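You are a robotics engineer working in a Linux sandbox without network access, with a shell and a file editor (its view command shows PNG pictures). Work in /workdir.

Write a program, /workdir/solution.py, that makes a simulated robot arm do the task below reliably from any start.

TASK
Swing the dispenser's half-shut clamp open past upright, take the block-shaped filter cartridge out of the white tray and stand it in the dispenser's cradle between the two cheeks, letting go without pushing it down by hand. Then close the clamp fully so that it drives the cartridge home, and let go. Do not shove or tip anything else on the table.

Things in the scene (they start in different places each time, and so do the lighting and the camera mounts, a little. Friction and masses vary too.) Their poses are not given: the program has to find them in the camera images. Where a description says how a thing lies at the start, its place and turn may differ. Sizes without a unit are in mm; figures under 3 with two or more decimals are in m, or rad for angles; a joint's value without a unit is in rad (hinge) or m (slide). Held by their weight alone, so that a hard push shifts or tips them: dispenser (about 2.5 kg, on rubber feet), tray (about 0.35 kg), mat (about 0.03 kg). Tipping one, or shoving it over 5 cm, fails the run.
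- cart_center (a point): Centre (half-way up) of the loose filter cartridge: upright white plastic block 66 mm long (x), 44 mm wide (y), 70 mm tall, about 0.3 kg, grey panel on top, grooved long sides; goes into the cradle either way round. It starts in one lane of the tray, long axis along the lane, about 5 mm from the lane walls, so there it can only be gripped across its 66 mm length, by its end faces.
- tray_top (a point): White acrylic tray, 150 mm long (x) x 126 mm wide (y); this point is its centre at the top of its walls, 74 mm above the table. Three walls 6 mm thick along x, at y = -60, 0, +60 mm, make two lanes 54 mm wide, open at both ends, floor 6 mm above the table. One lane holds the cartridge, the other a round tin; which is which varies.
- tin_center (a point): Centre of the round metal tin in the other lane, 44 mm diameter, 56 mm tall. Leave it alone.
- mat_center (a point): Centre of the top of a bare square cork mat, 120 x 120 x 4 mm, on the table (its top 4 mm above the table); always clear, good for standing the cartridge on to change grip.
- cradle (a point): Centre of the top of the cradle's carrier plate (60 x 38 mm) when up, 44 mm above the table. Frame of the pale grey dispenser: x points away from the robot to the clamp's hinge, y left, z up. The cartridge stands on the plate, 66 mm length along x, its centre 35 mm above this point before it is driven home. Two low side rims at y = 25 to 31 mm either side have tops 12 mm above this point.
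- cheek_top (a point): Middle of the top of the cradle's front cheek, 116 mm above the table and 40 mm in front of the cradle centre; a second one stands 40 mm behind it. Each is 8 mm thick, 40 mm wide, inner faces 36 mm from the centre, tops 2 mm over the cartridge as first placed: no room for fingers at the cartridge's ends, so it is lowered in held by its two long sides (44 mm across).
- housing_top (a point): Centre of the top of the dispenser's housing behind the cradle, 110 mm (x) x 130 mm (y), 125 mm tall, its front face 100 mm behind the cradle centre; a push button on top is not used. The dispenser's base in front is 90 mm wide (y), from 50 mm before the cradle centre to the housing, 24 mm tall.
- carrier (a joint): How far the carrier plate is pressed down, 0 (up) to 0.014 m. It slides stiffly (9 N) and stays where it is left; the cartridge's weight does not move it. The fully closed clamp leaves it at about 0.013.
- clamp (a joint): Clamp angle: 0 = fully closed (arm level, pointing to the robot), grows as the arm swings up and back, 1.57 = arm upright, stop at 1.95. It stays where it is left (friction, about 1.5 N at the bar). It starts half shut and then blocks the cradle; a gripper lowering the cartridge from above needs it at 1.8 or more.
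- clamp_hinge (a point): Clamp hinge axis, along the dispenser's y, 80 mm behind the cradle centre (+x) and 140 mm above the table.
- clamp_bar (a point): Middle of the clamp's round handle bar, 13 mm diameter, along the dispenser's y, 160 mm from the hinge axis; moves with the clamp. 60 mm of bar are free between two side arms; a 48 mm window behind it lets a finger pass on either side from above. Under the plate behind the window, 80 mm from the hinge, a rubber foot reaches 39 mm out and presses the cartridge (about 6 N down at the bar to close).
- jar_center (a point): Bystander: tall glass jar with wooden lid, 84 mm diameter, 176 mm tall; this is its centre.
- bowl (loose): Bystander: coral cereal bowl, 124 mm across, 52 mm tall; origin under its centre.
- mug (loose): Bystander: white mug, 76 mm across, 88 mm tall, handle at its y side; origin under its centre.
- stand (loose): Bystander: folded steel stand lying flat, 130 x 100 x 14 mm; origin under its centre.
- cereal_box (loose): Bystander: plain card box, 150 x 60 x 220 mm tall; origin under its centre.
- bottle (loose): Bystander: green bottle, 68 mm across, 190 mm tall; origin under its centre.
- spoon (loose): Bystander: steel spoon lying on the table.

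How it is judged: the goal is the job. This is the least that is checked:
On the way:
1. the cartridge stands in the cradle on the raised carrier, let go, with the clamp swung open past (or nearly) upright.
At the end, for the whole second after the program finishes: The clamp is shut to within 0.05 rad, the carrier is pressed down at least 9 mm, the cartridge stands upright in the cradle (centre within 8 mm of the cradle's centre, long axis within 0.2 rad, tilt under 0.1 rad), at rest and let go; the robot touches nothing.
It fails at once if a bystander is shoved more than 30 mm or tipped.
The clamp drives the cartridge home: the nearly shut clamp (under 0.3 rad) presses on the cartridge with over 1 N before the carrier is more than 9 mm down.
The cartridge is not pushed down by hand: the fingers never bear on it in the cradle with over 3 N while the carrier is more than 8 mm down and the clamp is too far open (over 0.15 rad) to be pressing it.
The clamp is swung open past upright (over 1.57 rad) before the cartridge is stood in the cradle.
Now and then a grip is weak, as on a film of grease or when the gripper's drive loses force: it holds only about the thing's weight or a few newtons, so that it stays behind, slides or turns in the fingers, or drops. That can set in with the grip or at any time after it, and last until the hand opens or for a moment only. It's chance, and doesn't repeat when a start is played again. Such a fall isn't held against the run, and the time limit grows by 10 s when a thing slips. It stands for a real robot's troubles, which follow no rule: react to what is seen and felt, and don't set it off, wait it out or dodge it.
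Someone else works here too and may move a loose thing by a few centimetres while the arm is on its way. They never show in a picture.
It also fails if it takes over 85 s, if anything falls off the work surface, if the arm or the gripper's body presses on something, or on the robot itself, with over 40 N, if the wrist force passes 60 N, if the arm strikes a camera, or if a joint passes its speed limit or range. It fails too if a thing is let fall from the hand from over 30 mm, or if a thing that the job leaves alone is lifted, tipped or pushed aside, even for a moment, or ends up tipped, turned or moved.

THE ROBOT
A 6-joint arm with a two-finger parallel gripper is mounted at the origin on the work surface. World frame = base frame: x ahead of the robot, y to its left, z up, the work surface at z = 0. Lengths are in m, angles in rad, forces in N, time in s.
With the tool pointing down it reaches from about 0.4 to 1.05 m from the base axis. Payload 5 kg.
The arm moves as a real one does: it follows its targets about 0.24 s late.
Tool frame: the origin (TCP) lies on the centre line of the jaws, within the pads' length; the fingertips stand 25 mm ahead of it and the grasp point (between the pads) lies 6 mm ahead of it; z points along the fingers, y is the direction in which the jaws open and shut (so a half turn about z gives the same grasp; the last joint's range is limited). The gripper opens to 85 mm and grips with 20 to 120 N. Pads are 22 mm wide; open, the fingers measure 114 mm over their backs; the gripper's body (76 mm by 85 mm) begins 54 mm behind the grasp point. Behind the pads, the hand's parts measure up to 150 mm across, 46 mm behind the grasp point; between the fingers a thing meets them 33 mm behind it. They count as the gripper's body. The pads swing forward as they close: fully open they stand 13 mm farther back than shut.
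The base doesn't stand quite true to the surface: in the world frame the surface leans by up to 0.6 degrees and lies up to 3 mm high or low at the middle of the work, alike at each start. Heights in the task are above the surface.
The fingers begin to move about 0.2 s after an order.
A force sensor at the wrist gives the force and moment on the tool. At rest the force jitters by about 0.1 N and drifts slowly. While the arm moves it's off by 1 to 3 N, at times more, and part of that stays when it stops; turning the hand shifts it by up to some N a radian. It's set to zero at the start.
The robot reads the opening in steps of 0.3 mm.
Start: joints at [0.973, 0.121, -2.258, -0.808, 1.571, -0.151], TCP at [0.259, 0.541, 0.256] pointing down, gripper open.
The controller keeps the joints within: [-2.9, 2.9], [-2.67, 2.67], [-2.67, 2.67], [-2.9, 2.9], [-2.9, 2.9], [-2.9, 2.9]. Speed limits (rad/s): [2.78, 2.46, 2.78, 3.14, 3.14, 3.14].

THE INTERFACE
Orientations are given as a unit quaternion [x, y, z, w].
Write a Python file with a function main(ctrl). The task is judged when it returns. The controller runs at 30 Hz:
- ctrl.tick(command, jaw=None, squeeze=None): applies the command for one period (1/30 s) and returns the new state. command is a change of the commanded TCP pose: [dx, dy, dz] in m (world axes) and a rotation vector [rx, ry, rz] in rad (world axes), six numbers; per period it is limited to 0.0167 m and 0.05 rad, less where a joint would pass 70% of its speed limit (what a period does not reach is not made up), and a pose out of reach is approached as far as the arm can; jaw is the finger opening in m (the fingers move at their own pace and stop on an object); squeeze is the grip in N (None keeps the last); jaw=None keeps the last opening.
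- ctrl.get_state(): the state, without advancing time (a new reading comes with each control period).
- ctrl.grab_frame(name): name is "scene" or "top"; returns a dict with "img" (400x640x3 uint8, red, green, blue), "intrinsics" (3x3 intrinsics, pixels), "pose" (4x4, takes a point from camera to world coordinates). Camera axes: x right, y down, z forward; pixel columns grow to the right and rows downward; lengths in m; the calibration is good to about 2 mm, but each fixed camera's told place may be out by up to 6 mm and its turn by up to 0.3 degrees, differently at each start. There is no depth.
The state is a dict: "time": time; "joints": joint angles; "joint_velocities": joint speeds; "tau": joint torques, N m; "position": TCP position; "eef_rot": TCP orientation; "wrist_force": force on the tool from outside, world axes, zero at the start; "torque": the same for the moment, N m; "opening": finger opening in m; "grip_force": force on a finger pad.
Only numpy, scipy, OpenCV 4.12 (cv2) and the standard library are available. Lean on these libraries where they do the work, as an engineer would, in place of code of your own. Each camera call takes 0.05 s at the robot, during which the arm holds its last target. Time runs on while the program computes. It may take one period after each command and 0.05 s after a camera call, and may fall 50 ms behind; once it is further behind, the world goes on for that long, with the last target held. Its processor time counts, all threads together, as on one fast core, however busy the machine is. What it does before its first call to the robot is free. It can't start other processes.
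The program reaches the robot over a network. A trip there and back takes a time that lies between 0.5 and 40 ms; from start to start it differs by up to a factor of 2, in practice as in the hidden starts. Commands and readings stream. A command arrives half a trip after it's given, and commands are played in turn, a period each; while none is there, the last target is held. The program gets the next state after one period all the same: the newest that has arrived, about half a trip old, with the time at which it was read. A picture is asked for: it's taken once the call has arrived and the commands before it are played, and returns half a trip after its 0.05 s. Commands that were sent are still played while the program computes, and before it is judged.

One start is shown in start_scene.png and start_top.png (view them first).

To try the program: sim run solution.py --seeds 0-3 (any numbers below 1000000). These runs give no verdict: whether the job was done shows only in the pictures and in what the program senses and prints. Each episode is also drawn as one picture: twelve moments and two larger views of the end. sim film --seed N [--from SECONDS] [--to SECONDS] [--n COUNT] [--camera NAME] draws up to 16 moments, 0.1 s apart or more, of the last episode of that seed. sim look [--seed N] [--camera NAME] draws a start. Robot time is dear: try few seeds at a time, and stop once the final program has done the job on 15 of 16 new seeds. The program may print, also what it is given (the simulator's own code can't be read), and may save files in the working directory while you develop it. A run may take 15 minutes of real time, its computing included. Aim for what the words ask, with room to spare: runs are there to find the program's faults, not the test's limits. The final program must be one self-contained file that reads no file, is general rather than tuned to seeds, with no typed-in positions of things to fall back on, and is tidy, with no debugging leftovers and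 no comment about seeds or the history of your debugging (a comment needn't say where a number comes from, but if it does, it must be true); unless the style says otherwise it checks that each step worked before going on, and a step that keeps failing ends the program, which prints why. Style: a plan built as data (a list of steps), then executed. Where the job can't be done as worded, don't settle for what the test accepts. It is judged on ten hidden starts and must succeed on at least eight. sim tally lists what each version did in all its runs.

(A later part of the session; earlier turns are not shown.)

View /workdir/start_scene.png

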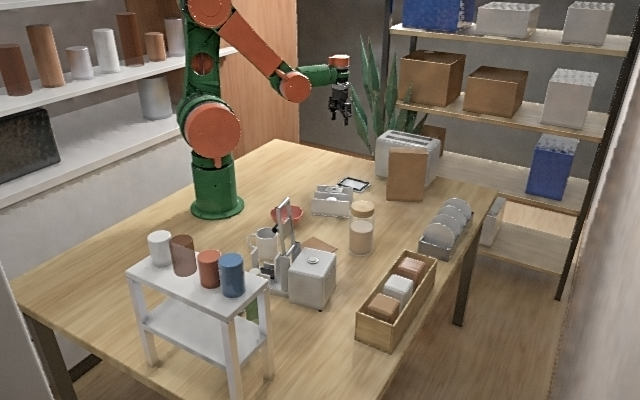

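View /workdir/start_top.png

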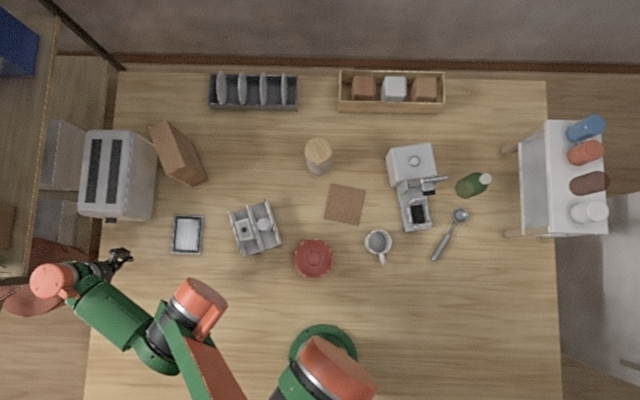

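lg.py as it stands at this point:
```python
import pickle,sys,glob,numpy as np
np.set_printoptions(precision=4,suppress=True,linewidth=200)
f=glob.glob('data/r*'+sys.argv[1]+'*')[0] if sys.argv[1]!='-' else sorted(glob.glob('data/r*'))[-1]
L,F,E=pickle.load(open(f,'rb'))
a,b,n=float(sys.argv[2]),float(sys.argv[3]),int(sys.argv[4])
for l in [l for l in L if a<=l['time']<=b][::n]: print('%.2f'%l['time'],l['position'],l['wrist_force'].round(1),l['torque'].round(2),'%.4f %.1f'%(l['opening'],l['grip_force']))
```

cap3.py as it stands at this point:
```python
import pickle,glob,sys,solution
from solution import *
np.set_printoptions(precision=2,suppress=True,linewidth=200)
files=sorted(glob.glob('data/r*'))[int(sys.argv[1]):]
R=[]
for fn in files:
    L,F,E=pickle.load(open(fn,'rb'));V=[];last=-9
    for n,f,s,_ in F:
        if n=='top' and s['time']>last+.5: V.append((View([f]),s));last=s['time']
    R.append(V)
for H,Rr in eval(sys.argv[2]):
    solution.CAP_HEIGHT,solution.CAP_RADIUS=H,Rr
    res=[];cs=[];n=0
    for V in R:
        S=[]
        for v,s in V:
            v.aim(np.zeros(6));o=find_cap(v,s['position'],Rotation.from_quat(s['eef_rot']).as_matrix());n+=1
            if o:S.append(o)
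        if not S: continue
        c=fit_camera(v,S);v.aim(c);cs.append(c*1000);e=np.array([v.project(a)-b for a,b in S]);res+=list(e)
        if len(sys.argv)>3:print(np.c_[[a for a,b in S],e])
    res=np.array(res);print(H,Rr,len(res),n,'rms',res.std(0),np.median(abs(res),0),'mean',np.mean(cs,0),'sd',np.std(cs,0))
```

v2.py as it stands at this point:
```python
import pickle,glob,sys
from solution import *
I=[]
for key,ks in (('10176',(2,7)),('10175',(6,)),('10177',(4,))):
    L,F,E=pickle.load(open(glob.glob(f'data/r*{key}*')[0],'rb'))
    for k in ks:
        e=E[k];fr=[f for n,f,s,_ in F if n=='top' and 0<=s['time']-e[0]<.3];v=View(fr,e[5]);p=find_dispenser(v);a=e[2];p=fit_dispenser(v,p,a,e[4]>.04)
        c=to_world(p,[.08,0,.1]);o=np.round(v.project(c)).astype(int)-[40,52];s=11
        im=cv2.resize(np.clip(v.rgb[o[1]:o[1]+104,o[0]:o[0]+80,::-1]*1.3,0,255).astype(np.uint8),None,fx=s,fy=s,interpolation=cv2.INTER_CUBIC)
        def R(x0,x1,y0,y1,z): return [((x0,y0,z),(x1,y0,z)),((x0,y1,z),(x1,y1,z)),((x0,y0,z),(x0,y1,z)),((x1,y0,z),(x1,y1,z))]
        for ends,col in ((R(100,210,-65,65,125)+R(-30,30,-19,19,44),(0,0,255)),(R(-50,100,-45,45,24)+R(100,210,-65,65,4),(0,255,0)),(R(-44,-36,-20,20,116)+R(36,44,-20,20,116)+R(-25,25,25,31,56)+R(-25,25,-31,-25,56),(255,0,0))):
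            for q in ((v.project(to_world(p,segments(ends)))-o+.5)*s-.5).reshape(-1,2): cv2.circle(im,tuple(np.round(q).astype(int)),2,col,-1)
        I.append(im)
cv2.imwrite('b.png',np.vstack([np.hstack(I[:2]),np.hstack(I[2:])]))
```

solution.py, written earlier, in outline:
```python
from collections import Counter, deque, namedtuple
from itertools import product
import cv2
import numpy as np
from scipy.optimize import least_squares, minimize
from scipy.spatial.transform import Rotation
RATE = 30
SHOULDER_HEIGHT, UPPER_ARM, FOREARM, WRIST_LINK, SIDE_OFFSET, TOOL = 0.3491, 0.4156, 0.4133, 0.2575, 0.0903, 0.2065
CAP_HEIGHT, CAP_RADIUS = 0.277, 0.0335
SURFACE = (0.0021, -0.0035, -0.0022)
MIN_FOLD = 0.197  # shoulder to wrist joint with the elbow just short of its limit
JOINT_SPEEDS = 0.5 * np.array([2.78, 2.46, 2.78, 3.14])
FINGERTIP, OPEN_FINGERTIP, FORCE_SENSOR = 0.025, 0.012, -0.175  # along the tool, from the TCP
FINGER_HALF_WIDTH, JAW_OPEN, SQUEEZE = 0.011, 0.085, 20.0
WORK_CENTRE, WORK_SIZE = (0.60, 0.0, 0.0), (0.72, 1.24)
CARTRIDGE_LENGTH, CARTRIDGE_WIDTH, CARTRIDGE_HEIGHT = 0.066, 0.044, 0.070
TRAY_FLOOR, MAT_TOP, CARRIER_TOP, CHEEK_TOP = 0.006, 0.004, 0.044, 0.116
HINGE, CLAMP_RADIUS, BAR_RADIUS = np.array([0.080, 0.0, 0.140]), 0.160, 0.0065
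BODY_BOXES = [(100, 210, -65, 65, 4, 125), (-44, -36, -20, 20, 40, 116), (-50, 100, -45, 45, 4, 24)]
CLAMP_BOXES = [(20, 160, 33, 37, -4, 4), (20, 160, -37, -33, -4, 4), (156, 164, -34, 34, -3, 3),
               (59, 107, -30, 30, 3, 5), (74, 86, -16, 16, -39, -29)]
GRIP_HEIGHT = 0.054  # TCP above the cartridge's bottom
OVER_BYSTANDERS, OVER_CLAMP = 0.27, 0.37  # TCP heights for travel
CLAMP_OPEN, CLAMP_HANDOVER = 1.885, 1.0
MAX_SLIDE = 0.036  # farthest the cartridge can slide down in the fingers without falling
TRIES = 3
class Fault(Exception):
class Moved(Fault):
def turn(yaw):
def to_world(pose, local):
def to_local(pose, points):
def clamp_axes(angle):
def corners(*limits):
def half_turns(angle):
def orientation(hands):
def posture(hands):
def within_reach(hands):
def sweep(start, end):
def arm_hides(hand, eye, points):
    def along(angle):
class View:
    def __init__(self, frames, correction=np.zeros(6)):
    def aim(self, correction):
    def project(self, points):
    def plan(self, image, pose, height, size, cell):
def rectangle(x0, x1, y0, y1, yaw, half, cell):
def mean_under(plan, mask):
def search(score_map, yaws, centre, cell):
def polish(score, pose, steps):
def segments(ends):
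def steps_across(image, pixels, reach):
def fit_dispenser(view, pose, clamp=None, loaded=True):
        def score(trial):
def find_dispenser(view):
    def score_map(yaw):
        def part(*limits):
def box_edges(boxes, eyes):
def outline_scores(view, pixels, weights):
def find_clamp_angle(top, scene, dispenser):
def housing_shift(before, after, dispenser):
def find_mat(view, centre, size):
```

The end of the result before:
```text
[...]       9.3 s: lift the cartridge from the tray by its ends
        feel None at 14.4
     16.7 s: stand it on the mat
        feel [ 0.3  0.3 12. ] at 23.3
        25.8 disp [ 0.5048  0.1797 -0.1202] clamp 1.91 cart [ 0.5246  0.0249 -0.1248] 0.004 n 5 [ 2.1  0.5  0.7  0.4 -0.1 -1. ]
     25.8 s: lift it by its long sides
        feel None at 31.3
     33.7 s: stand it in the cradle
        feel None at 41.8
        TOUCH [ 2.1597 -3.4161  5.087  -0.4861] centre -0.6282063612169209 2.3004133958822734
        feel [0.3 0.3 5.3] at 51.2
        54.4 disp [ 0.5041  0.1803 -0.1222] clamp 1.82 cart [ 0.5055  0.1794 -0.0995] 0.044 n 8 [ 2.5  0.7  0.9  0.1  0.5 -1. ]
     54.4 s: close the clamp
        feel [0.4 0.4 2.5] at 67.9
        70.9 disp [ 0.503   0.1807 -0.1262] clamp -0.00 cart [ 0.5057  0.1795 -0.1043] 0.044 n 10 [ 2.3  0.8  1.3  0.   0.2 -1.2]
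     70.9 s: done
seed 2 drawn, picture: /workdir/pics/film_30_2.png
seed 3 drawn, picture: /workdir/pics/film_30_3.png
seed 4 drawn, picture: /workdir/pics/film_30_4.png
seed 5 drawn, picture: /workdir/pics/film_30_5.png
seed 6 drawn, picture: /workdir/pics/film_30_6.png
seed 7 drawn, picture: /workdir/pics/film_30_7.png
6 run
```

```bash
cd /workdir; python3 lg.py 16879 16.8 23.8 5; echo; python3 lg.py 21312 48.4 50.9 2; python3 cap3.py -2 "[(.277,.0335)]" 1; sim film --seed 6 --from 48 --to 51 --n 4 --camera scene
cat > v3.py <<'E'
import pickle,glob,sys
from solution import *
L,F,E=pickle.load(open(glob.glob(f'data/r*{sys.argv[1]}*')[0],'rb'));I=[];last=-9;c=E[6][5]
for n,f,s,_ in F:
    if n=='top' and s['time']>last+.5:
        last=s['time'];v=View([f],c);R=Rotation.from_quat(s['eef_rot']).as_matrix();ce=s['position']-CAP_HEIGHT*R[:,2]
        A=np.linspace(0,6.28,40);P=ce+CAP_RADIUS*np.c_[np.cos(A),np.sin(A)]@R.T[:2];o=np.round(v.project(ce)).astype(int)-30;k=6
        im=cv2.resize(cv2.getRectSubPix(f['img'],(60,60),tuple(o+29.5))[...,::-1],None,fx=k,fy=k,interpolation=cv2.INTER_CUBIC)
        for q in ((v.project(P)-o+.5)*k-.5): cv2.circle(im,tuple(np.round(q).astype(int)),1,(255,0,0),-1)
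        I.append(im)
I=(I+[I[0]*0]*15)[:15]
cv2.imwrite('b.png',np.vstack([np.hstack(I[i:i+5]) for i in (0,5,10)]))
E
python3 v3.py 21312; sed -i "s/for key,ks in .*/for key,ks in eval(sys.argv[1]):/" v2.py; cp b.png a.png; python3 v2.py "(('21312',(0,4)),('21648',(4,)),('16877',(6,)))"
```

View /workdir/a.png

View /workdir/b.png

```text
16.81 [0.6402 0.1735 0.0664] [-0.2 -0.1  0.4] [-0.  0.  0.] 0.0850 0.0
16.98 [0.6402 0.1735 0.0616] [ 0.2 -0.4 -0. ] [-0. -0.  0.] 0.0850 0.0
17.14 [0.6405 0.1735 0.0605] [0.1 0.  0.2] [-0.    0.    0.01] 0.0850 0.0
17.31 [0.6408 0.1736 0.0608] [-0.  -0.2  0.1] [-0.01 -0.01 -0.  ] 0.0774 0.0
17.48 [0.6411 0.1736 0.0609] [-1.3 -0.5  6.3] [-0.03  0.6   0.01] 0.0657 22.2
17.64 [0.6411 0.1736 0.0608] [-0.  -0.3  0.4] [0.02 0.1  0.  ] 0.0657 26.1
17.81 [0.6408 0.1736 0.0609] [ 0.5 -0.1 -2.3] [-0.   -0.01 -0.01] 0.0657 25.8
17.98 [0.6412 0.1737 0.0647] [ 0.1  0.1 -2.6] [ 0.02  0.07 -0.  ] 0.0657 22.9
18.14 [0.6411 0.1736 0.0692] [ 0.3 -0.1 -2.2] [-0.   -0.03 -0.01] 0.0657 22.8
18.31 [0.641  0.1736 0.0718] [ 0.4 -0.3 -2.7] [-0.01 -0.03 -0.  ] 0.0657 22.8
18.48 [0.6407 0.1736 0.072 ] [ 0.6  0.3 -1.3] [ 0.04 -0.06 -0.  ] 0.0657 23.0
18.64 [0.6394 0.1734 0.075 ] [ 0.1  0.  -4.4] [-0.01  0.   -0.  ] 0.0654 24.5
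18.81 [0.6394 0.1734 0.0923] [-0.1 -0.8 -5.3] [-0.   -0.01  0.  ] 0.0654 24.5
18.98 [0.6401 0.1735 0.124 ] [ 0.1 -0.4 -3.7] [ 0.   -0.01  0.01] 0.0654 24.5
19.14 [0.6398 0.1735 0.166 ] [ 0.9 -0.2 -4. ] [-0.01 -0.    0.  ] 0.0654 24.5
19.31 [0.6372 0.1724 0.2107] [ 1.4 -0.9 -3.5] [ 0.04 -0.01  0.  ] 0.0654 24.5
19.48 [0.6249 0.164  0.2464] [ 0.9  0.3 -3.5] [ 0.05 -0.09  0.  ] 0.0654 24.5
19.64 [0.5948 0.1465 0.2651] [ 1.9  0.2 -2.7] [ 0.04 -0.07  0.01] 0.0654 24.5
19.81 [0.5522 0.123  0.2709] [-0.5  1.3 -1.7] [-0.02  0.    0.  ] 0.0654 24.6
19.98 [0.5126 0.1023 0.2654] [-0.1 -1.2 -2.1] [-0.04  0.07 -0.  ] 0.0654 24.6
20.14 [0.4872 0.0892 0.2455] [ 0.1  0.5 -1.9] [-0.05  0.1  -0.  ] 0.0654 24.6
20.31 [0.4767 0.0836 0.2111] [-0.2 -0.8 -2. ] [-0.03  0.05  0.  ] 0.0654 24.6
20.48 [0.4722 0.0822 0.1659] [-0.8 -0.  -3.2] [-0.01  0.01  0.  ] 0.0654 24.6
20.64 [0.4686 0.0819 0.1285] [-0.   0.1 -3.4] [-0.01 -0.02  0.  ] 0.0654 24.6
20.81 [0.4657 0.0819 0.1073] [-0.5 -0.7 -3.8] [-0.01  0.01 -0.  ] 0.0654 24.6
20.98 [0.4668 0.0818 0.1015] [-0.1 -0.5 -4. ] [0.   0.01 0.  ] 0.0654 24.6
21.14 [0.4698 0.0814 0.1036] [ 0.2 -0.1 -2.9] [-0.   -0.01  0.  ] 0.0654 24.6
21.31 [0.4696 0.0812 0.1025] [ 0.5 -0.1 -3.1] [-0.  0.  0.] 0.0654 24.6
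21.48 [0.4689 0.0812 0.1006] [ 0.5 -0.1 -3.2] [-0.01  0.01 -0.  ] 0.0654 24.6
21.64 [0.4691 0.0812 0.099 ] [ 0.2 -0.2 -3.4] [-0.01 -0.01 -0.  ] 0.0654 24.6
21.81 [0.4687 0.0812 0.0959] [-0.1 -0.2 -3.1] [-0.  0.  0.] 0.0654 24.6
21.98 [0.4686 0.0812 0.0933] [ 0.2 -0.3 -2.7] [-0.   -0.01  0.  ] 0.0654 24.6
22.14 [0.4688 0.0812 0.0909] [ 0.4 -0.1 -3.2] [-0.01 -0.    0.  ] 0.0654 24.6
22.31 [0.4688 0.0812 0.0882] [ 0.6  0.1 -3.6] [-0.   -0.01 -0.01] 0.0654 24.6
22.48 [0.4687 0.0812 0.0855] [ 0.1  0.1 -3.5] [-0.01 -0.    0.  ] 0.0654 24.6
22.64 [0.4688 0.0812 0.0829] [ 0.2 -0.  -3.2] [-0.    0.01 -0.  ] 0.0654 24.6
22.81 [0.4688 0.0812 0.0802] [-0.4 -0.2 -3. ] [-0.01 -0.    0.01] 0.0654 24.6
22.98 [0.4688 0.0812 0.0776] [ 0.3 -0.4 -3.2] [-0.01 -0.    0.  ] 0.0654 24.6
23.14 [0.4688 0.0812 0.0749] [ 0.2 -0.1 -3.3] [-0.01  0.   -0.01] 0.0654 24.6
23.31 [0.4688 0.0812 0.0723] [ 0.3  0.1 -3.4] [-0.    0.   -0.01] 0.0654 24.6
23.48 [0.4697 0.0812 0.0712] [-14.3  -0.2  53.4] [ 0.14  3.4  -0.04] 0.0657 32.1
23.64 [0.4697 0.0812 0.0722] [ 0.3 -0.2 -3.6] [-0.01 -0.   -0.  ] 0.0654 25.0

48.40 [ 0.4457 -0.2446  0.1751] [ 0.9 -1.  -1.8] [-0.03 -0.02  0.05] 0.0438 22.6
48.47 [ 0.4458 -0.2447  0.1744] [ 1.  -1.  -1.7] [-0.03 -0.03  0.05] 0.0438 22.6
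48.53 [ 0.4458 -0.2447  0.1736] [ 0.9 -0.8 -1.2] [-0.03 -0.03  0.05] 0.0438 22.6
48.60 [ 0.4458 -0.2446  0.1728] [ 0.8 -0.8 -2.1] [-0.04 -0.02  0.04] 0.0438 22.6
48.67 [ 0.4457 -0.2446  0.1719] [ 0.4 -1.4 -2.2] [-0.03 -0.01  0.05] 0.0438 22.6
48.73 [ 0.4458 -0.2445  0.1711] [ 0.2 -1.1 -1.9] [-0.03  0.02  0.05] 0.0438 22.6
48.80 [ 0.4458 -0.2445  0.1703] [ 0.2 -0.8 -1.7] [-0.01  0.16  0.07] 0.0438 22.5
48.87 [ 0.4459 -0.2446  0.1693] [-1.7 -1.  -0.7] [0.03 0.48 0.09] 0.0438 22.5
48.93 [ 0.446  -0.2446  0.168 ] [-2.7 -1.3  0. ] [0.05 0.76 0.11] 0.0438 22.6
49.00 [ 0.4459 -0.2446  0.1661] [-3.4 -0.6  0.4] [0.04 0.85 0.12] 0.0438 22.6
49.07 [ 0.4457 -0.2444  0.1638] [ 0.4 -1.  -1.5] [-0.05  0.04  0.05] 0.0438 22.6
49.13 [ 0.4448 -0.2436  0.1619] [ 0.3 -0.8 -3. ] [-0.03 -0.02  0.05] 0.0438 22.6
49.20 [ 0.4445 -0.2434  0.1627] [ 1.  -1.2 -2.5] [-0.03 -0.01  0.05] 0.0438 22.6
49.27 [ 0.4451 -0.2439  0.1657] [ 0.9 -0.8 -1.9] [-0.02 -0.03  0.05] 0.0438 22.6
49.33 [ 0.4457 -0.2443  0.1683] [ 1.  -1.4 -1.7] [-0.03  0.02  0.06] 0.0438 22.5
49.40 [ 0.4457 -0.2443  0.1697] [ 0.4 -0.8 -2.4] [-0.02  0.14  0.07] 0.0438 22.5
49.47 [ 0.4455 -0.2441  0.1702] [ 1.1 -0.8 -2.5] [-0.03 -0.02  0.05] 0.0438 22.5
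49.53 [ 0.4454 -0.244   0.1706] [ 0.5 -1.4 -2.2] [-0.03 -0.02  0.05] 0.0438 22.5
49.60 [ 0.4454 -0.244   0.1714] [ 0.7 -1.4 -2.5] [-0.02 -0.03  0.05] 0.0438 22.5
49.67 [ 0.4455 -0.2441  0.1726] [ 0.7 -1.  -2.1] [-0.02 -0.03  0.05] 0.0438 22.5
49.73 [ 0.4457 -0.2442  0.1741] [ 0.4 -0.8 -2.1] [-0.02 -0.03  0.05] 0.0438 22.5
49.80 [ 0.4459 -0.2444  0.1757] [ 0.5 -0.9 -1.8] [-0.02 -0.02  0.05] 0.0438 22.5
49.87 [ 0.4461 -0.2446  0.177 ] [ 1.3 -1.  -1.9] [-0.03 -0.03  0.05] 0.0438 22.5
49.93 [ 0.4462 -0.2447  0.1773] [ 0.7 -1.2 -2.3] [-0.02 -0.01  0.05] 0.0438 22.5
50.00 [ 0.4461 -0.2446  0.1768] [ 0.8 -1.1 -2.1] [-0.04 -0.02  0.06] 0.0438 22.5
50.07 [ 0.4461 -0.2446  0.1761] [ 1.  -0.9 -2.2] [-0.02 -0.02  0.05] 0.0438 22.5
50.13 [ 0.4461 -0.2446  0.175 ] [ 1.  -1.1 -2. ] [-0.03 -0.02  0.05] 0.0438 22.5
50.20 [ 0.4461 -0.2446  0.1739] [ 0.7 -0.9 -2.1] [-0.03 -0.02  0.05] 0.0438 22.5
50.27 [ 0.4462 -0.2446  0.173 ] [ 1.  -0.6 -2.1] [-0.03 -0.02  0.04] 0.0438 22.5
50.33 [ 0.4463 -0.2447  0.1723] [ 1.  -1.2 -2.1] [-0.02 -0.02  0.05] 0.0438 22.5
50.40 [ 0.4464 -0.2448  0.1718] [-1.7  0.5  3.1] [0.33 0.36 0.12] 0.0438 22.9
50.47 [ 0.4466 -0.2449  0.1714] [-5.1  1.3 12.2] [0.56 0.8  0.16] 0.0438 23.7
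50.53 [ 0.4464 -0.2448  0.1713] [ 0.7 -1.4  6.8] [-0.12 -0.24  0.04] 0.0438 23.5
50.60 [ 0.4462 -0.2446  0.1718] [ 1.5 -1.4 -1. ] [-0.1  -0.17  0.03] 0.0438 22.7
50.67 [ 0.4461 -0.2445  0.1725] [ 0.6 -1.2 -2.4] [-0.03 -0.03  0.06] 0.0438 22.6
50.73 [ 0.4458 -0.2443  0.1732] [ 0.9 -1.7 -2. ] [-0.05 -0.04  0.05] 0.0438 22.6
50.80 [ 0.4451 -0.2437  0.1745] [ 1.  -1.4 -2.9] [-0.04 -0.04  0.05] 0.0438 22.6
50.87 [ 0.4441 -0.243   0.1772] [ 1.  -1.2 -2.9] [-0.02 -0.03  0.05] 0.0438 22.6
[[ 0.26  0.54  0.53  0.07  0.98]
 [ 0.38 -0.24  0.55 -0.17  0.29]
 [ 0.55 -0.05  0.55  0.26 -0.1 ]
 [ 0.55  0.21  0.38  0.02 -0.13]
 [ 0.52  0.17  0.55 -0.09 -0.34]
 [ 0.5  -0.25  0.59 -0.1   0.01]
 [ 0.52  0.17  0.55  0.48 -0.09]
 [ 0.57  0.07  0.38 -0.09 -0.11]
 [ 0.45 -0.24  0.46 -0.03  0.07]
 [ 0.52  0.17  0.55  0.12 -0.21]
 [ 0.57  0.07  0.38 -0.22  0.  ]
 [ 0.45 -0.24  0.46 -0.16  0.27]
 [ 0.52  0.17  0.55  0.01 -0.17]]
[[ 0.26  0.54  0.53  0.29  0.11]
 [ 0.5   0.18  0.59  0.16 -0.22]
 [ 0.44 -0.17  0.55  0.05  0.17]
 [ 0.62 -0.16  0.38  0.14  0.15]
 [ 0.46 -0.11  0.55 -0.18 -0.13]
 [ 0.52  0.03  0.38 -0.16  0.13]
 [ 0.5   0.18  0.46 -0.3  -0.08]
 [ 0.47 -0.01  0.55  0.13 -0.22]
 [ 0.68  0.16  0.59  0.22 -0.06]
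 [ 0.37  0.29  0.55 -0.59  0.15]]
0.277 0.0335 23 23 rms [0.22 0.26] [0.16 0.13] mean [ 1.41 -1.39  0.67  2.48 -0.76 -2.08] sd [0.61 2.08 0.82 2.33 0.77 0.55]
picture: /workdir/pics/part_0_6.png
```

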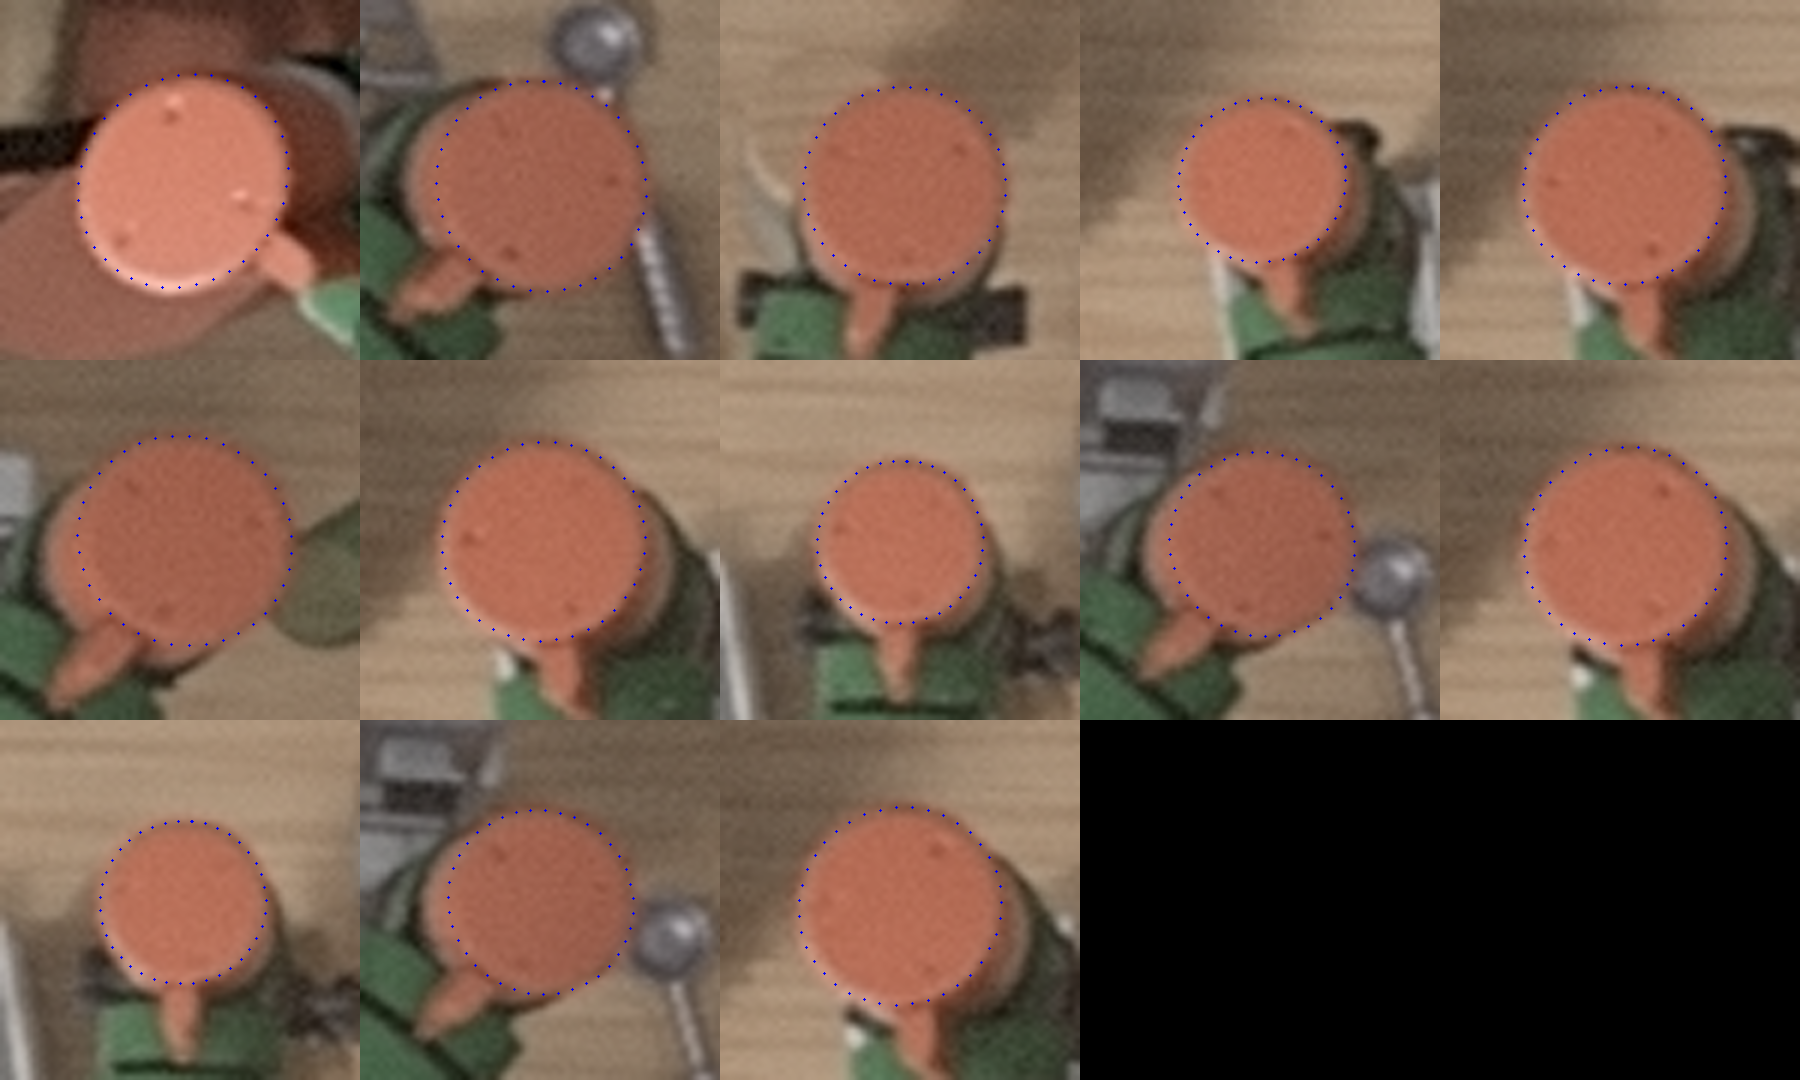

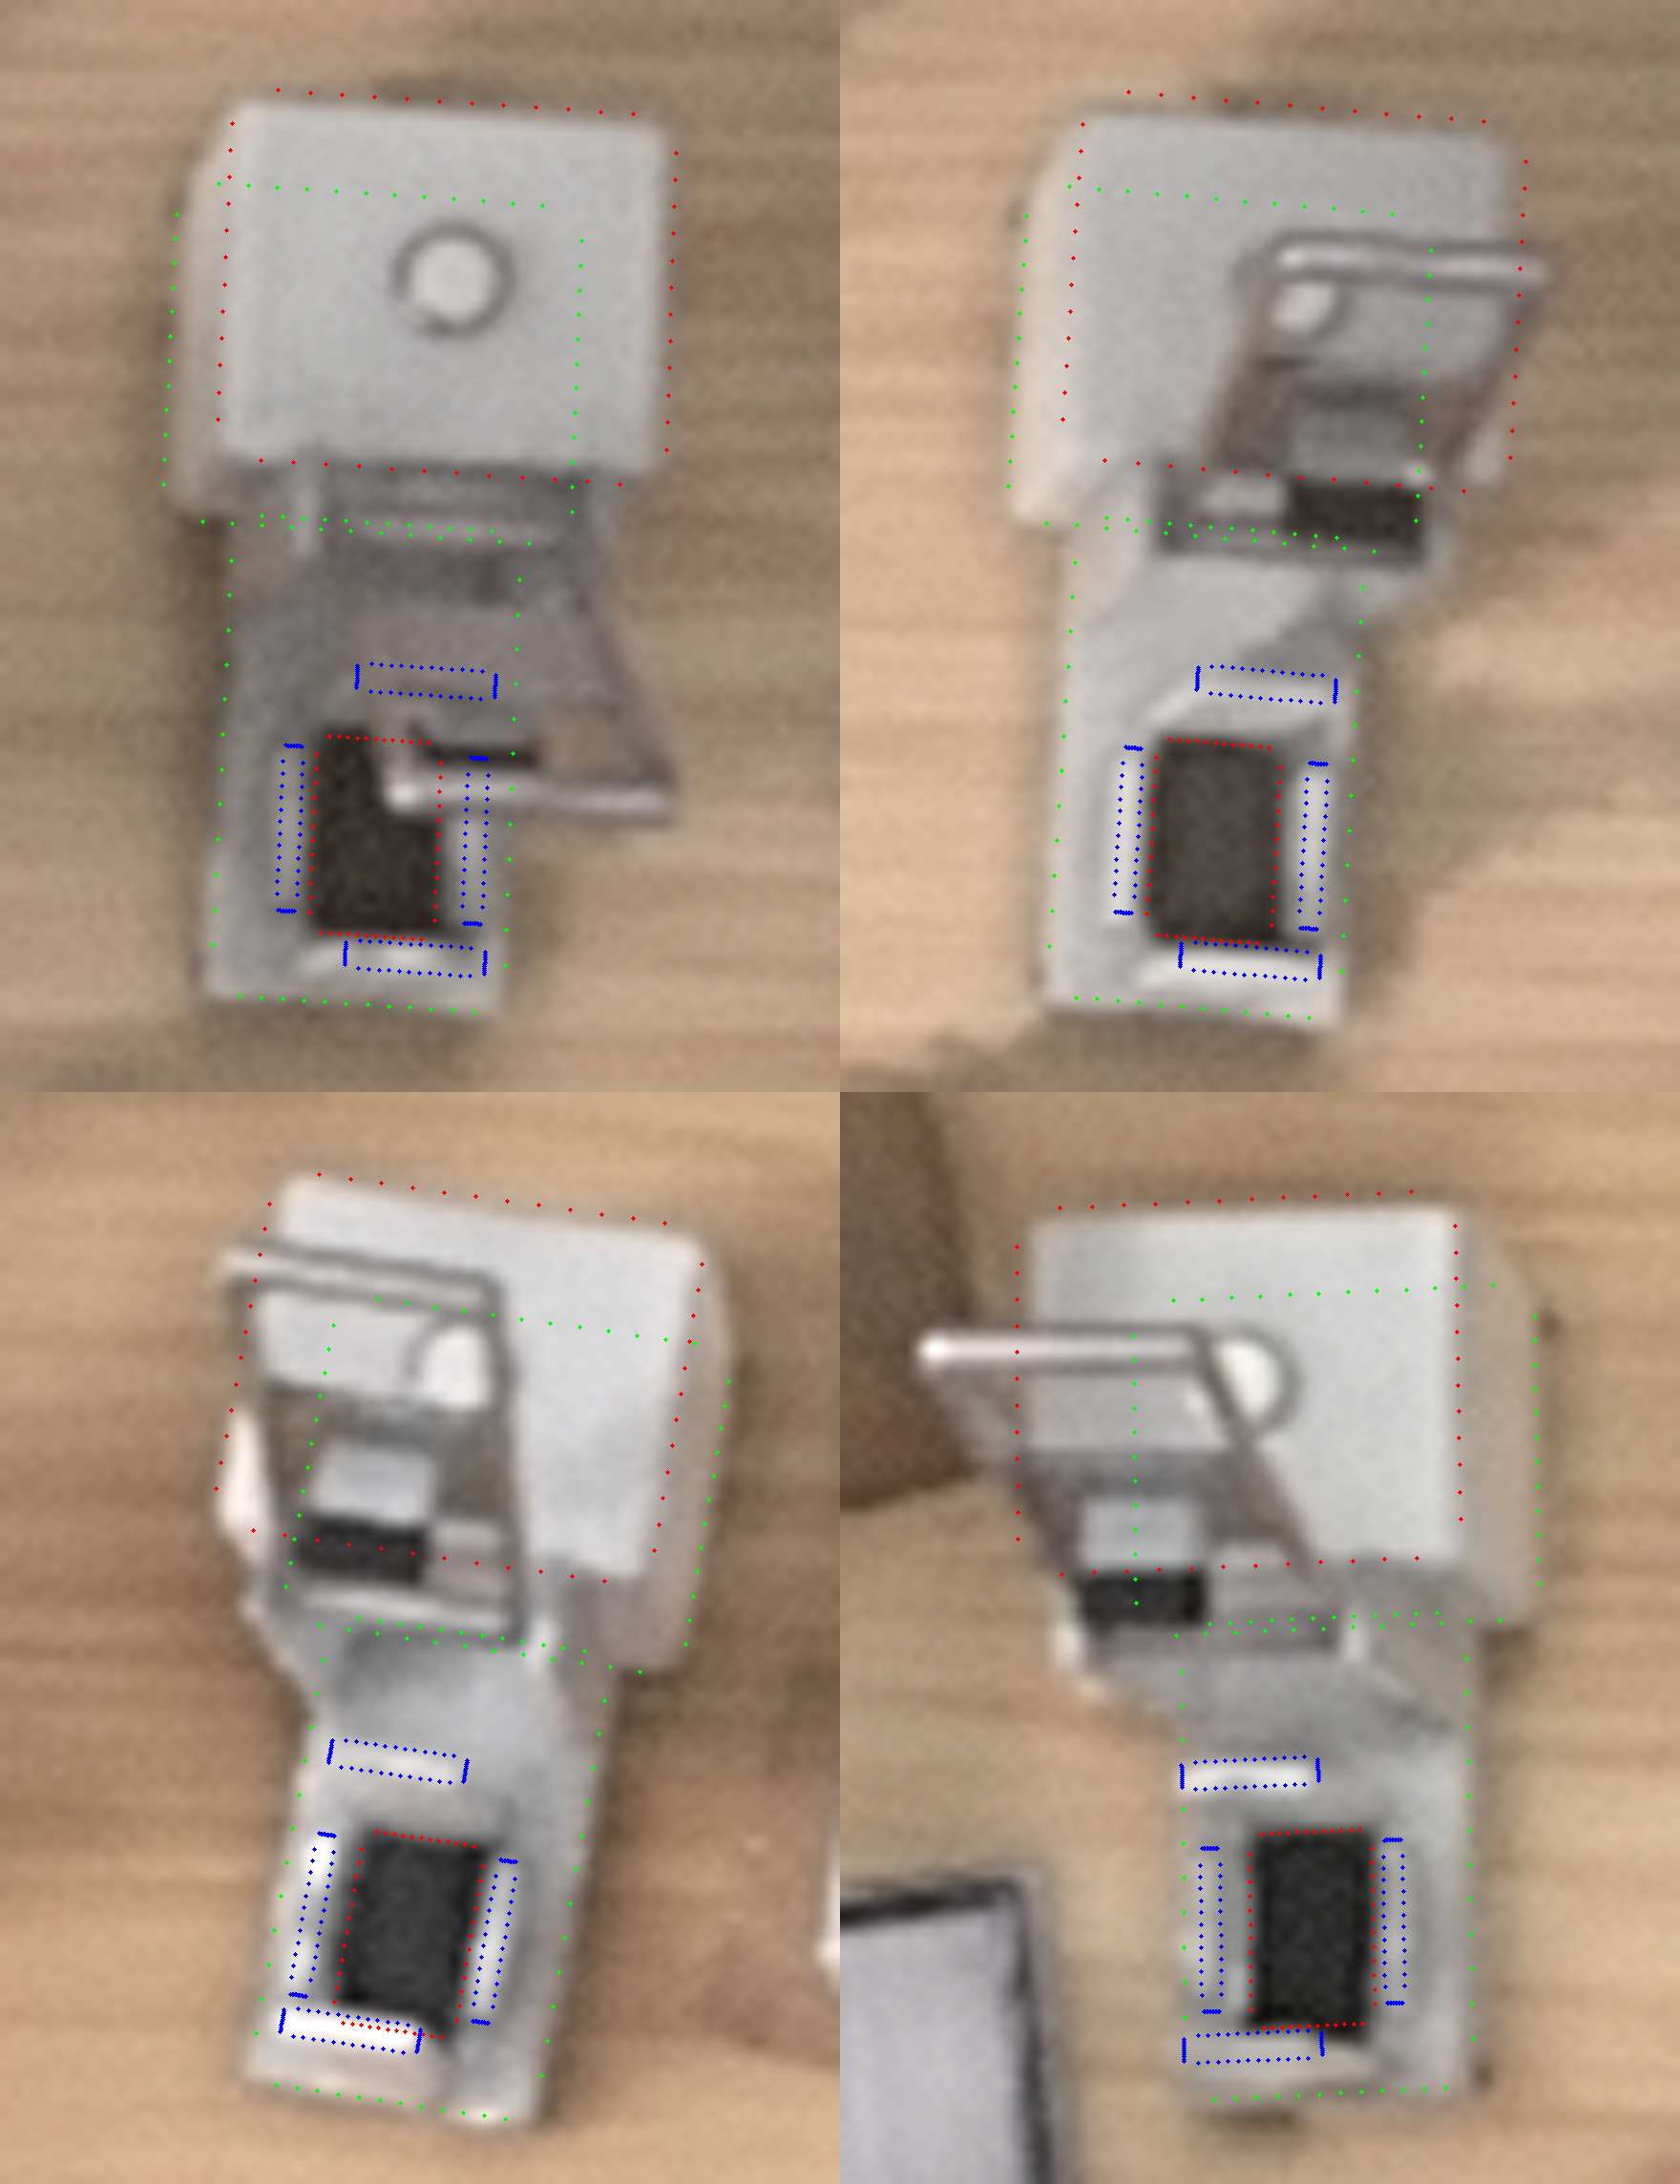

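```bash
cd /workdir; cat > views.py <<'E'
import pickle,glob
from solution import *
out=[]
for fn in sorted(glob.glob('data/c*.pkl')):
    d=pickle.load(open(fn,'rb'));v=View(d['top'][:2]);p=find_dispenser(v);a=find_clamp_angle(v,View(d['scene'][:1]),p)
    out.append(dict(fr=d['top'][:2],sc=d['scene'][:1],c=np.zeros(6),p=fit_dispenser(v,p,a,False),a=a,loaded=False,run=fn,truth=None,t=0))
for fn in sorted(glob.glob('data/r*'))[2:]:
    L,F,E=pickle.load(open(fn,'rb'));T=[e for e in E if e[-1] is not None and len(e)==7 and e[6]=='truth']
    c=T[0][5] if T else E[-1][5]
    for e in E:
        fr=[f for n,f,s,_ in F if n=='top' and -.01<=s['time']-e[0]<.25];sc=[f for n,f,s,_ in F if n=='scene' and -.01<=s['time']-e[0]<.4]
        if len(fr)==2 and len(e)==6 and e[2]>.4 and e[0]<66:
            v=View(fr,c);p=fit_dispenser(v,find_dispenser(v),e[2],e[4]>.04 and e[0]>44.5);tr=T[0][1] if T and np.hypot(*(T[0][1]-p)[:2])<.007 and '16877' not in fn else None
            out.append(dict(fr=fr,sc=sc[:1],c=c,p=p,a=e[2],loaded=e[4]>.04 and e[0]>44.5,run=fn,truth=tr,t=e[0]))
pickle.dump(out,open('data/views.pk','wb'));print(len(out))
E
python3 views.py; cat > v4.py <<'E'
import pickle
from solution import *
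V=pickle.load(open('data/views.pk','rb'))
# mean rectified appearance, mirrored so that the camera is at +y, grouped by slope
rows=[]
for z in (.044,.116):
  r=[]
  for lo,hi in((0,.2),(.2,.27),(.27,1)):
    A=[]
    for d in V:
        if d['loaded'] or d['a']<1.3: continue
        v=View(d['fr'],d['c']);e=to_local(d['p'],v.eye)
        if lo<=abs(e[1])<hi:
            q=v.plan(v.bright,d['p'],z,(.14,.14),.00025);q=q[:,::-1] if e[1]<0 else q;A.append(q/q.mean())
    m=cv2.cvtColor(np.clip(np.mean(A,0)*150,0,255).astype(np.uint8),cv2.COLOR_GRAY2BGR);print(len(A))
    def R(x0,x1,y0,y1):cv2.rectangle(m,(280+4*y0,280+4*x0),(280+4*y1,280+4*x1),(0,0,255))
    if z<.1:R(-30,30,-19,19)
    else:R(-44,-36,-20,20);R(36,44,-20,20)
    r.append(m[::-1])
  rows.append(np.hstack(r))
cv2.imwrite('a.png',np.vstack(rows))
E
python3 v4.py
```

View /workdir/a.png

```text
59
15
10
11
15
10
11
```

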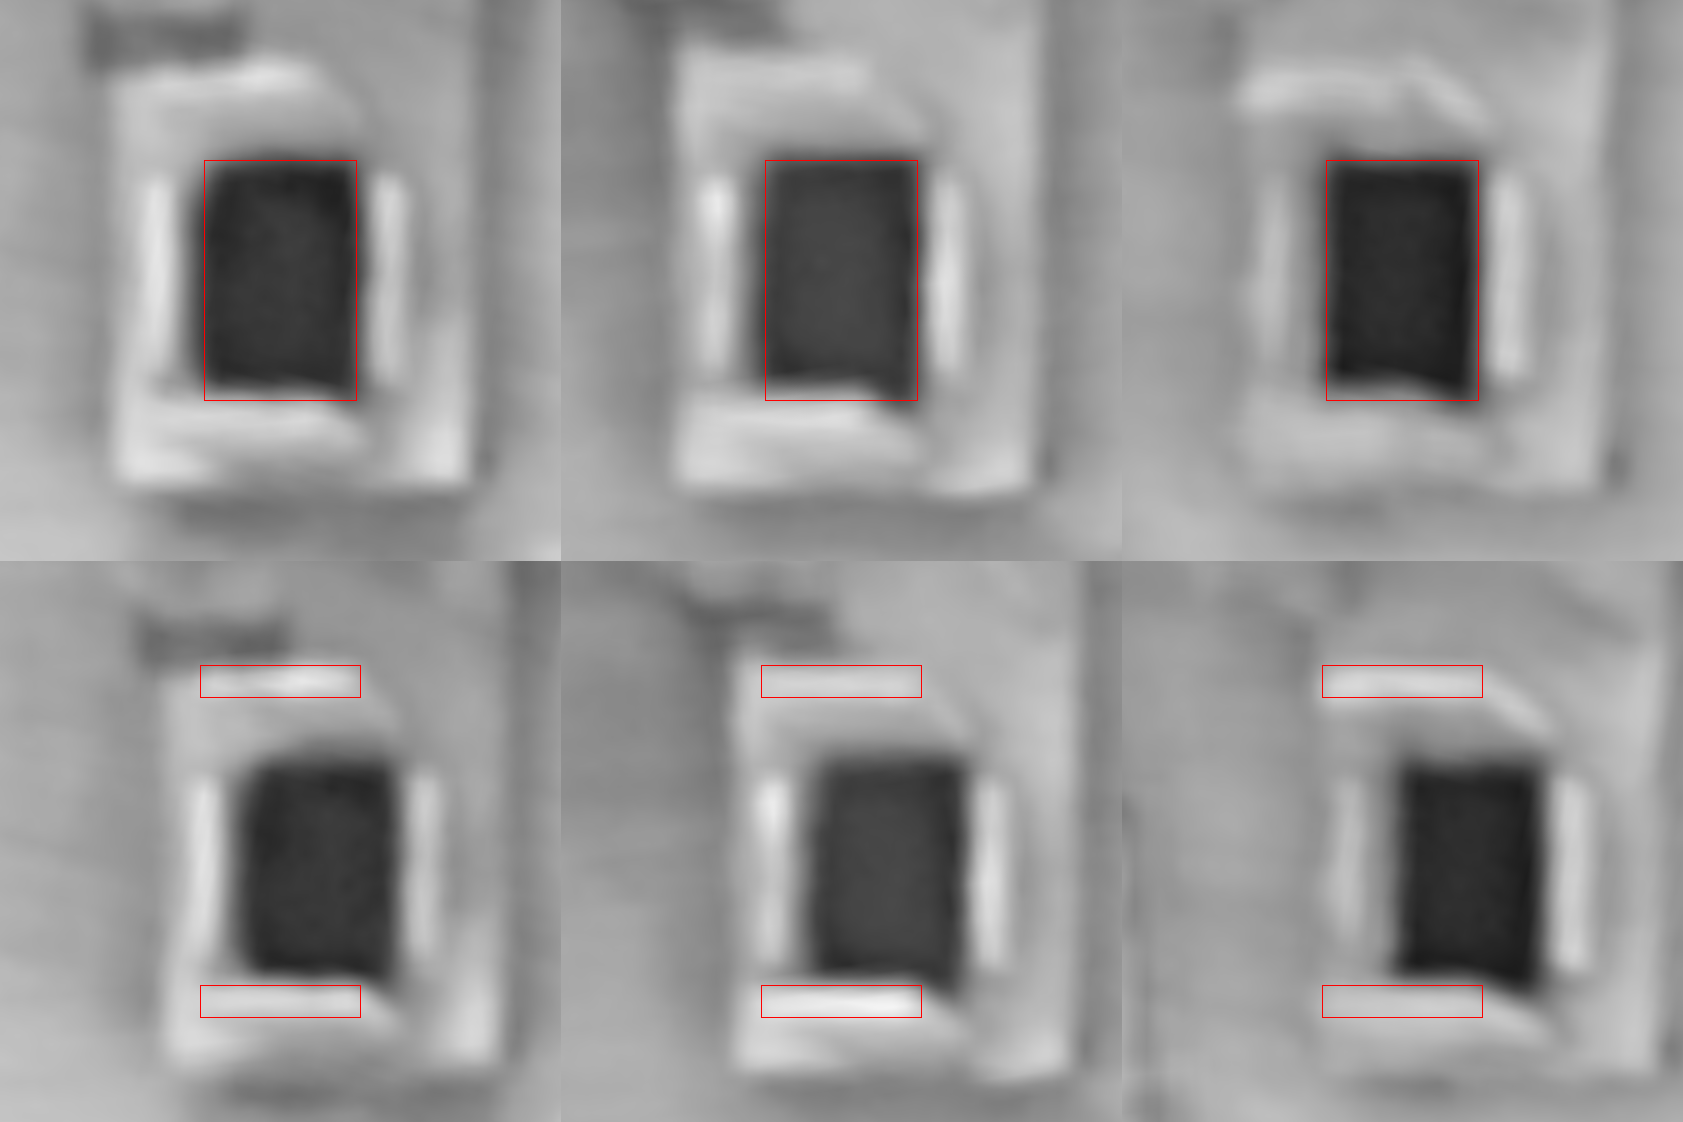

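```bash
cd /workdir; cat > t7.py <<'E'
import pickle,glob
from solution import *
np.set_printoptions(precision=1,suppress=True,linewidth=200)
V=pickle.load(open('data/views.pk','rb'))
def ridge(prof,c):
    g=cv2.GaussianBlur(prof[:,None],(0,0),4)[:,0]-cv2.GaussianBlur(prof[:,None],(0,0),16)[:,0];i=int(280+4*c);k=np.argmax(g[i-20:i+21])-20;return k/4,g[i+k]
for d in V:
    if d['loaded'] or 'data/c' in d['run']: continue
    v=View(d['fr'],d['c']);p=d['p']
    a=v.plan(v.bright,p,.056,(.14,.14),.00025)[200:360].mean(0);b=v.plan(v.bright,p,.116,(.14,.14),.00025)[:,220:340].mean(1)
    print(d['run'][-9:-4],'%.0f %.2f'%(d['t'],d['a']),p*1000,'rims',np.array([ridge(a,-28),ridge(a,28)]).T.ravel(),'cheeks',np.array([ridge(b,-40),ridge(b,40)]).T.ravel(),'truth',None if d['truth'] is None else (d['truth']-p)[:2]@turn(p[2])[:2,:2]*1000)
for fn in sorted(glob.glob('data/r*'))[-6:]:
    L,F,E=pickle.load(open(fn,'rb'));T=[e for e in E if len(e)==7 and e[6]=='truth']
    if T:
        l=[l for l in L if l['time']<=T[0][0]][-1];print(fn[-9:],Rotation.from_quat(l['eef_rot']).apply([0,0,1])*1000,l['position']*1000,[e[3]*1000 for e in E if e[0]>T[0][0]][:1])
E
python3 t7.py
```

```text
10175 0 0.64 [ 422.1 -312.4 -207.6] rims [-1.5  0.2  6.1 18.1] cheeks [ 4.5 -4.8  7.5  0.4] truth None
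10175 10 0.72 [ 422.1 -312.4 -208.2] rims [ 0.2  0.   6.7 18.6] cheeks [ 1.5  1.5 14.9  0.7] truth None
10175 20 1.88 [ 421.7 -312.4 -224.3] rims [ 0.  -0.5 13.5 19.7] cheeks [ 1.8  0.8 16.6 10.8] truth None
10175 35 1.88 [ 421.7 -312.4 -209.8] rims [-0.2 -0.2 13.9 19.6] cheeks [ 2.   0.8 14.7 10.4] truth None
10172 0 1.35 [ 418.  -218.9 -236.8] rims [ 1.  -0.2 18.  18.1] cheeks [ 1.2 -2.  22.1 14.1] truth None
10172 11 1.87 [ 417.8 -218.9 -236.9] rims [ 1.  -0.2 17.9 18.6] cheeks [ 1.2  0.2 22.  12. ] truth None
10172 27 1.90 [ 417.9 -219.  -244.8] rims [ 1.2 -0.2 17.3 19.7] cheeks [ 1.2  0.  21.8 11.3] truth None
10177 0 1.33 [437.2 219.  216.2] rims [ 0.5  0.2 18.5 17.9] cheeks [ 0.5 -1.5 18.7 17.2] truth None
10177 10 1.89 [437.2 218.8 220.7] rims [ 0.8  0.5 19.  18.4] cheeks [ 0.5  0.5 11.  15.7] truth None
10177 25 1.90 [437.  218.5 223.9] rims [ 0.8  0.5 18.4 18.5] cheeks [ 0.8  0.8 11.4 15.2] truth None
10177 44 1.90 [436.5 219.1 218. ] rims [-1.8  1.  10.2  6.9] cheeks [-0.2  1.8  3.  13.2] truth None
10176 0 0.95 [437.5 307.5  49.5] rims [ 1.2  3.  20.5  4.9] cheeks [-1.8 -5.  25.9  2.7] truth None
10176 10 1.95 [425.8 327.3  65.3] rims [ 0.8  3.  14.4  7.3] cheeks [-0.5 -1.5  9.5 16.5] truth None
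10176 26 1.95 [425.8 327.5  64.3] rims [ 0.8  2.8 14.3  7.3] cheeks [-0.5 -1.8 10.1 17.1] truth None
16877 0 0.95 [437.  305.4  51.4] rims [ 1.5  2.8 20.6  5.1] cheeks [-1.  -5.  26.1  3. ] truth None
16877 6 0.94 [424.1 325.1  64. ] rims [ 0.8 -5.  13.2  3.9] cheeks [ 1.8 -3.8 12.4  3.2] truth None
16877 16 1.89 [425.  325.   68.8] rims [ 1.   2.8 14.2  6.9] cheeks [ 1.  -0.2 12.7 16.4] truth None
16877 33 1.88 [425.2 325.1  71.1] rims [ 1.   2.8 13.8  6.5] cheeks [ 0.5 -0.5 12.6 16.4] truth None
16880 0 0.63 [ 421.6 -310.7 -206.8] rims [-1.   0.2  6.2 18.3] cheeks [ 4.8 -5.   7.7  0.4] truth None
16880 12 1.85 [ 420.9 -310.6 -223.2] rims [ 0.  -0.2 13.3 19.9] cheeks [ 2.2  0.8 17.  11. ] truth None
16880 29 1.86 [ 421.  -310.8 -209.7] rims [-0.2  0.  12.7 20.6] cheeks [ 2.5  1.2 13.4  9.1] truth None
16880 44 1.89 [ 437.8 -320.1 -209.4] rims [ 0.2  0.2  3.9 17.4] cheeks [ 2.   0.5 22.6  8.7] truth [1.5 0.8]
16882 0 1.45 [430.4 191.9 -95.2] rims [ 0.2  1.  16.2 14.1] cheeks [ 1.   0.5 23.4 21.9] truth [-0.4  1.5]
16882 9 1.88 [430.1 191.8 -92.8] rims [ 1.   1.2 17.4 14.4] cheeks [ 1.2  1.  20.9 23.4] truth [-0.1  1.8]
16882 25 1.88 [430.3 192.  -94.1] rims [ 0.5  1.  15.6 14.3] cheeks [ 1.   0.8 24.3 23. ] truth [-0.2  1.5]
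16879 0 0.95 [ 480.9 -151.2 -197.1] rims [ 2.  -0.5 18.4 15.6] cheeks [ 1.2 -5.  20.4  3.7] truth [0.5 1.6]
16879 11 1.84 [ 480.2 -151.  -194.3] rims [ 2.  -0.5 20.4 16.8] cheeks [ 2.   0.5 22.   6.6] truth [1.2 1.6]
16879 26 1.84 [ 480.4 -151.1 -193.6] rims [ 1.8 -1.  17.4 14. ] cheeks [ 2.   1.  21.6  8.1] truth [0.9 1.6]
21312 0 1.00 [ 442.9 -245.1  -58.2] rims [ 2.2  0.   6.5 11.1] cheeks [ 1.8  3.2 14.2  2.8] truth None
21312 11 1.86 [ 444.8 -244.2  -67.5] rims [ 0.5 -0.2 14.1 17.4] cheeks [-0.5 -1.8 19.  11.6] truth None
21312 27 1.80 [ 445.6 -244.4  -73.9] rims [ 1.   0.  14.4 17.2] cheeks [-1.2 -2.8 19.7  7.6] truth None
21312 36 1.84 [ 445.5 -244.3  -80.6] rims [ 0.8 -0.2 14.  17.1] cheeks [-1.2 -2.5 19.8  8.5] truth None
21312 60 1.89 [ 446.  -244.2  -78.8] rims [ 0.8 -0.2 14.2 16.9] cheeks [-1.8 -3.2 19.6  7.3] truth None
21648 0 1.40 [ 504.5  180.  -122.5] rims [ 1.   0.5 23.2 12.4] cheeks [ 1.   0.8 26.9 14.6] truth [-0.5  1.8]
21648 9 1.91 [ 504.3  179.5 -118.5] rims [ 1.5  1.  23.8 13.1] cheeks [ 1.2 -0.5 26.6  8.9] truth [-0.4  2.3]
21648 26 1.91 [ 504.5  179.5 -118.6] rims [ 1.8  0.8 23.3 13.3] cheeks [ 1.  -0.5 26.5  9.1] truth [-0.6  2.3]
16877.pkl [    1.    -0. -1000.] [425.5 325.1 104.4] [array([424.5, 324.9,  58.2])]
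16880.pkl [    1.1     0.5 -1000. ] [ 438.3 -320.   105.4] [array([ 437.4, -320.5, -185.3])]
16882.pkl [    0.3     0.3 -1000. ] [430.3 192.  104.5] [array([431.4, 192.8, -72.9])]
16879.pkl [    1.3     0.3 -1000. ] [ 481.1 -151.   105.2] [array([ 480.5, -151.7, 2942.2])]
21648.pkl [    0.7    -0.  -1000. ] [504.7 179.4 104.3] [array([505.5, 179.4, -99.5])]
```

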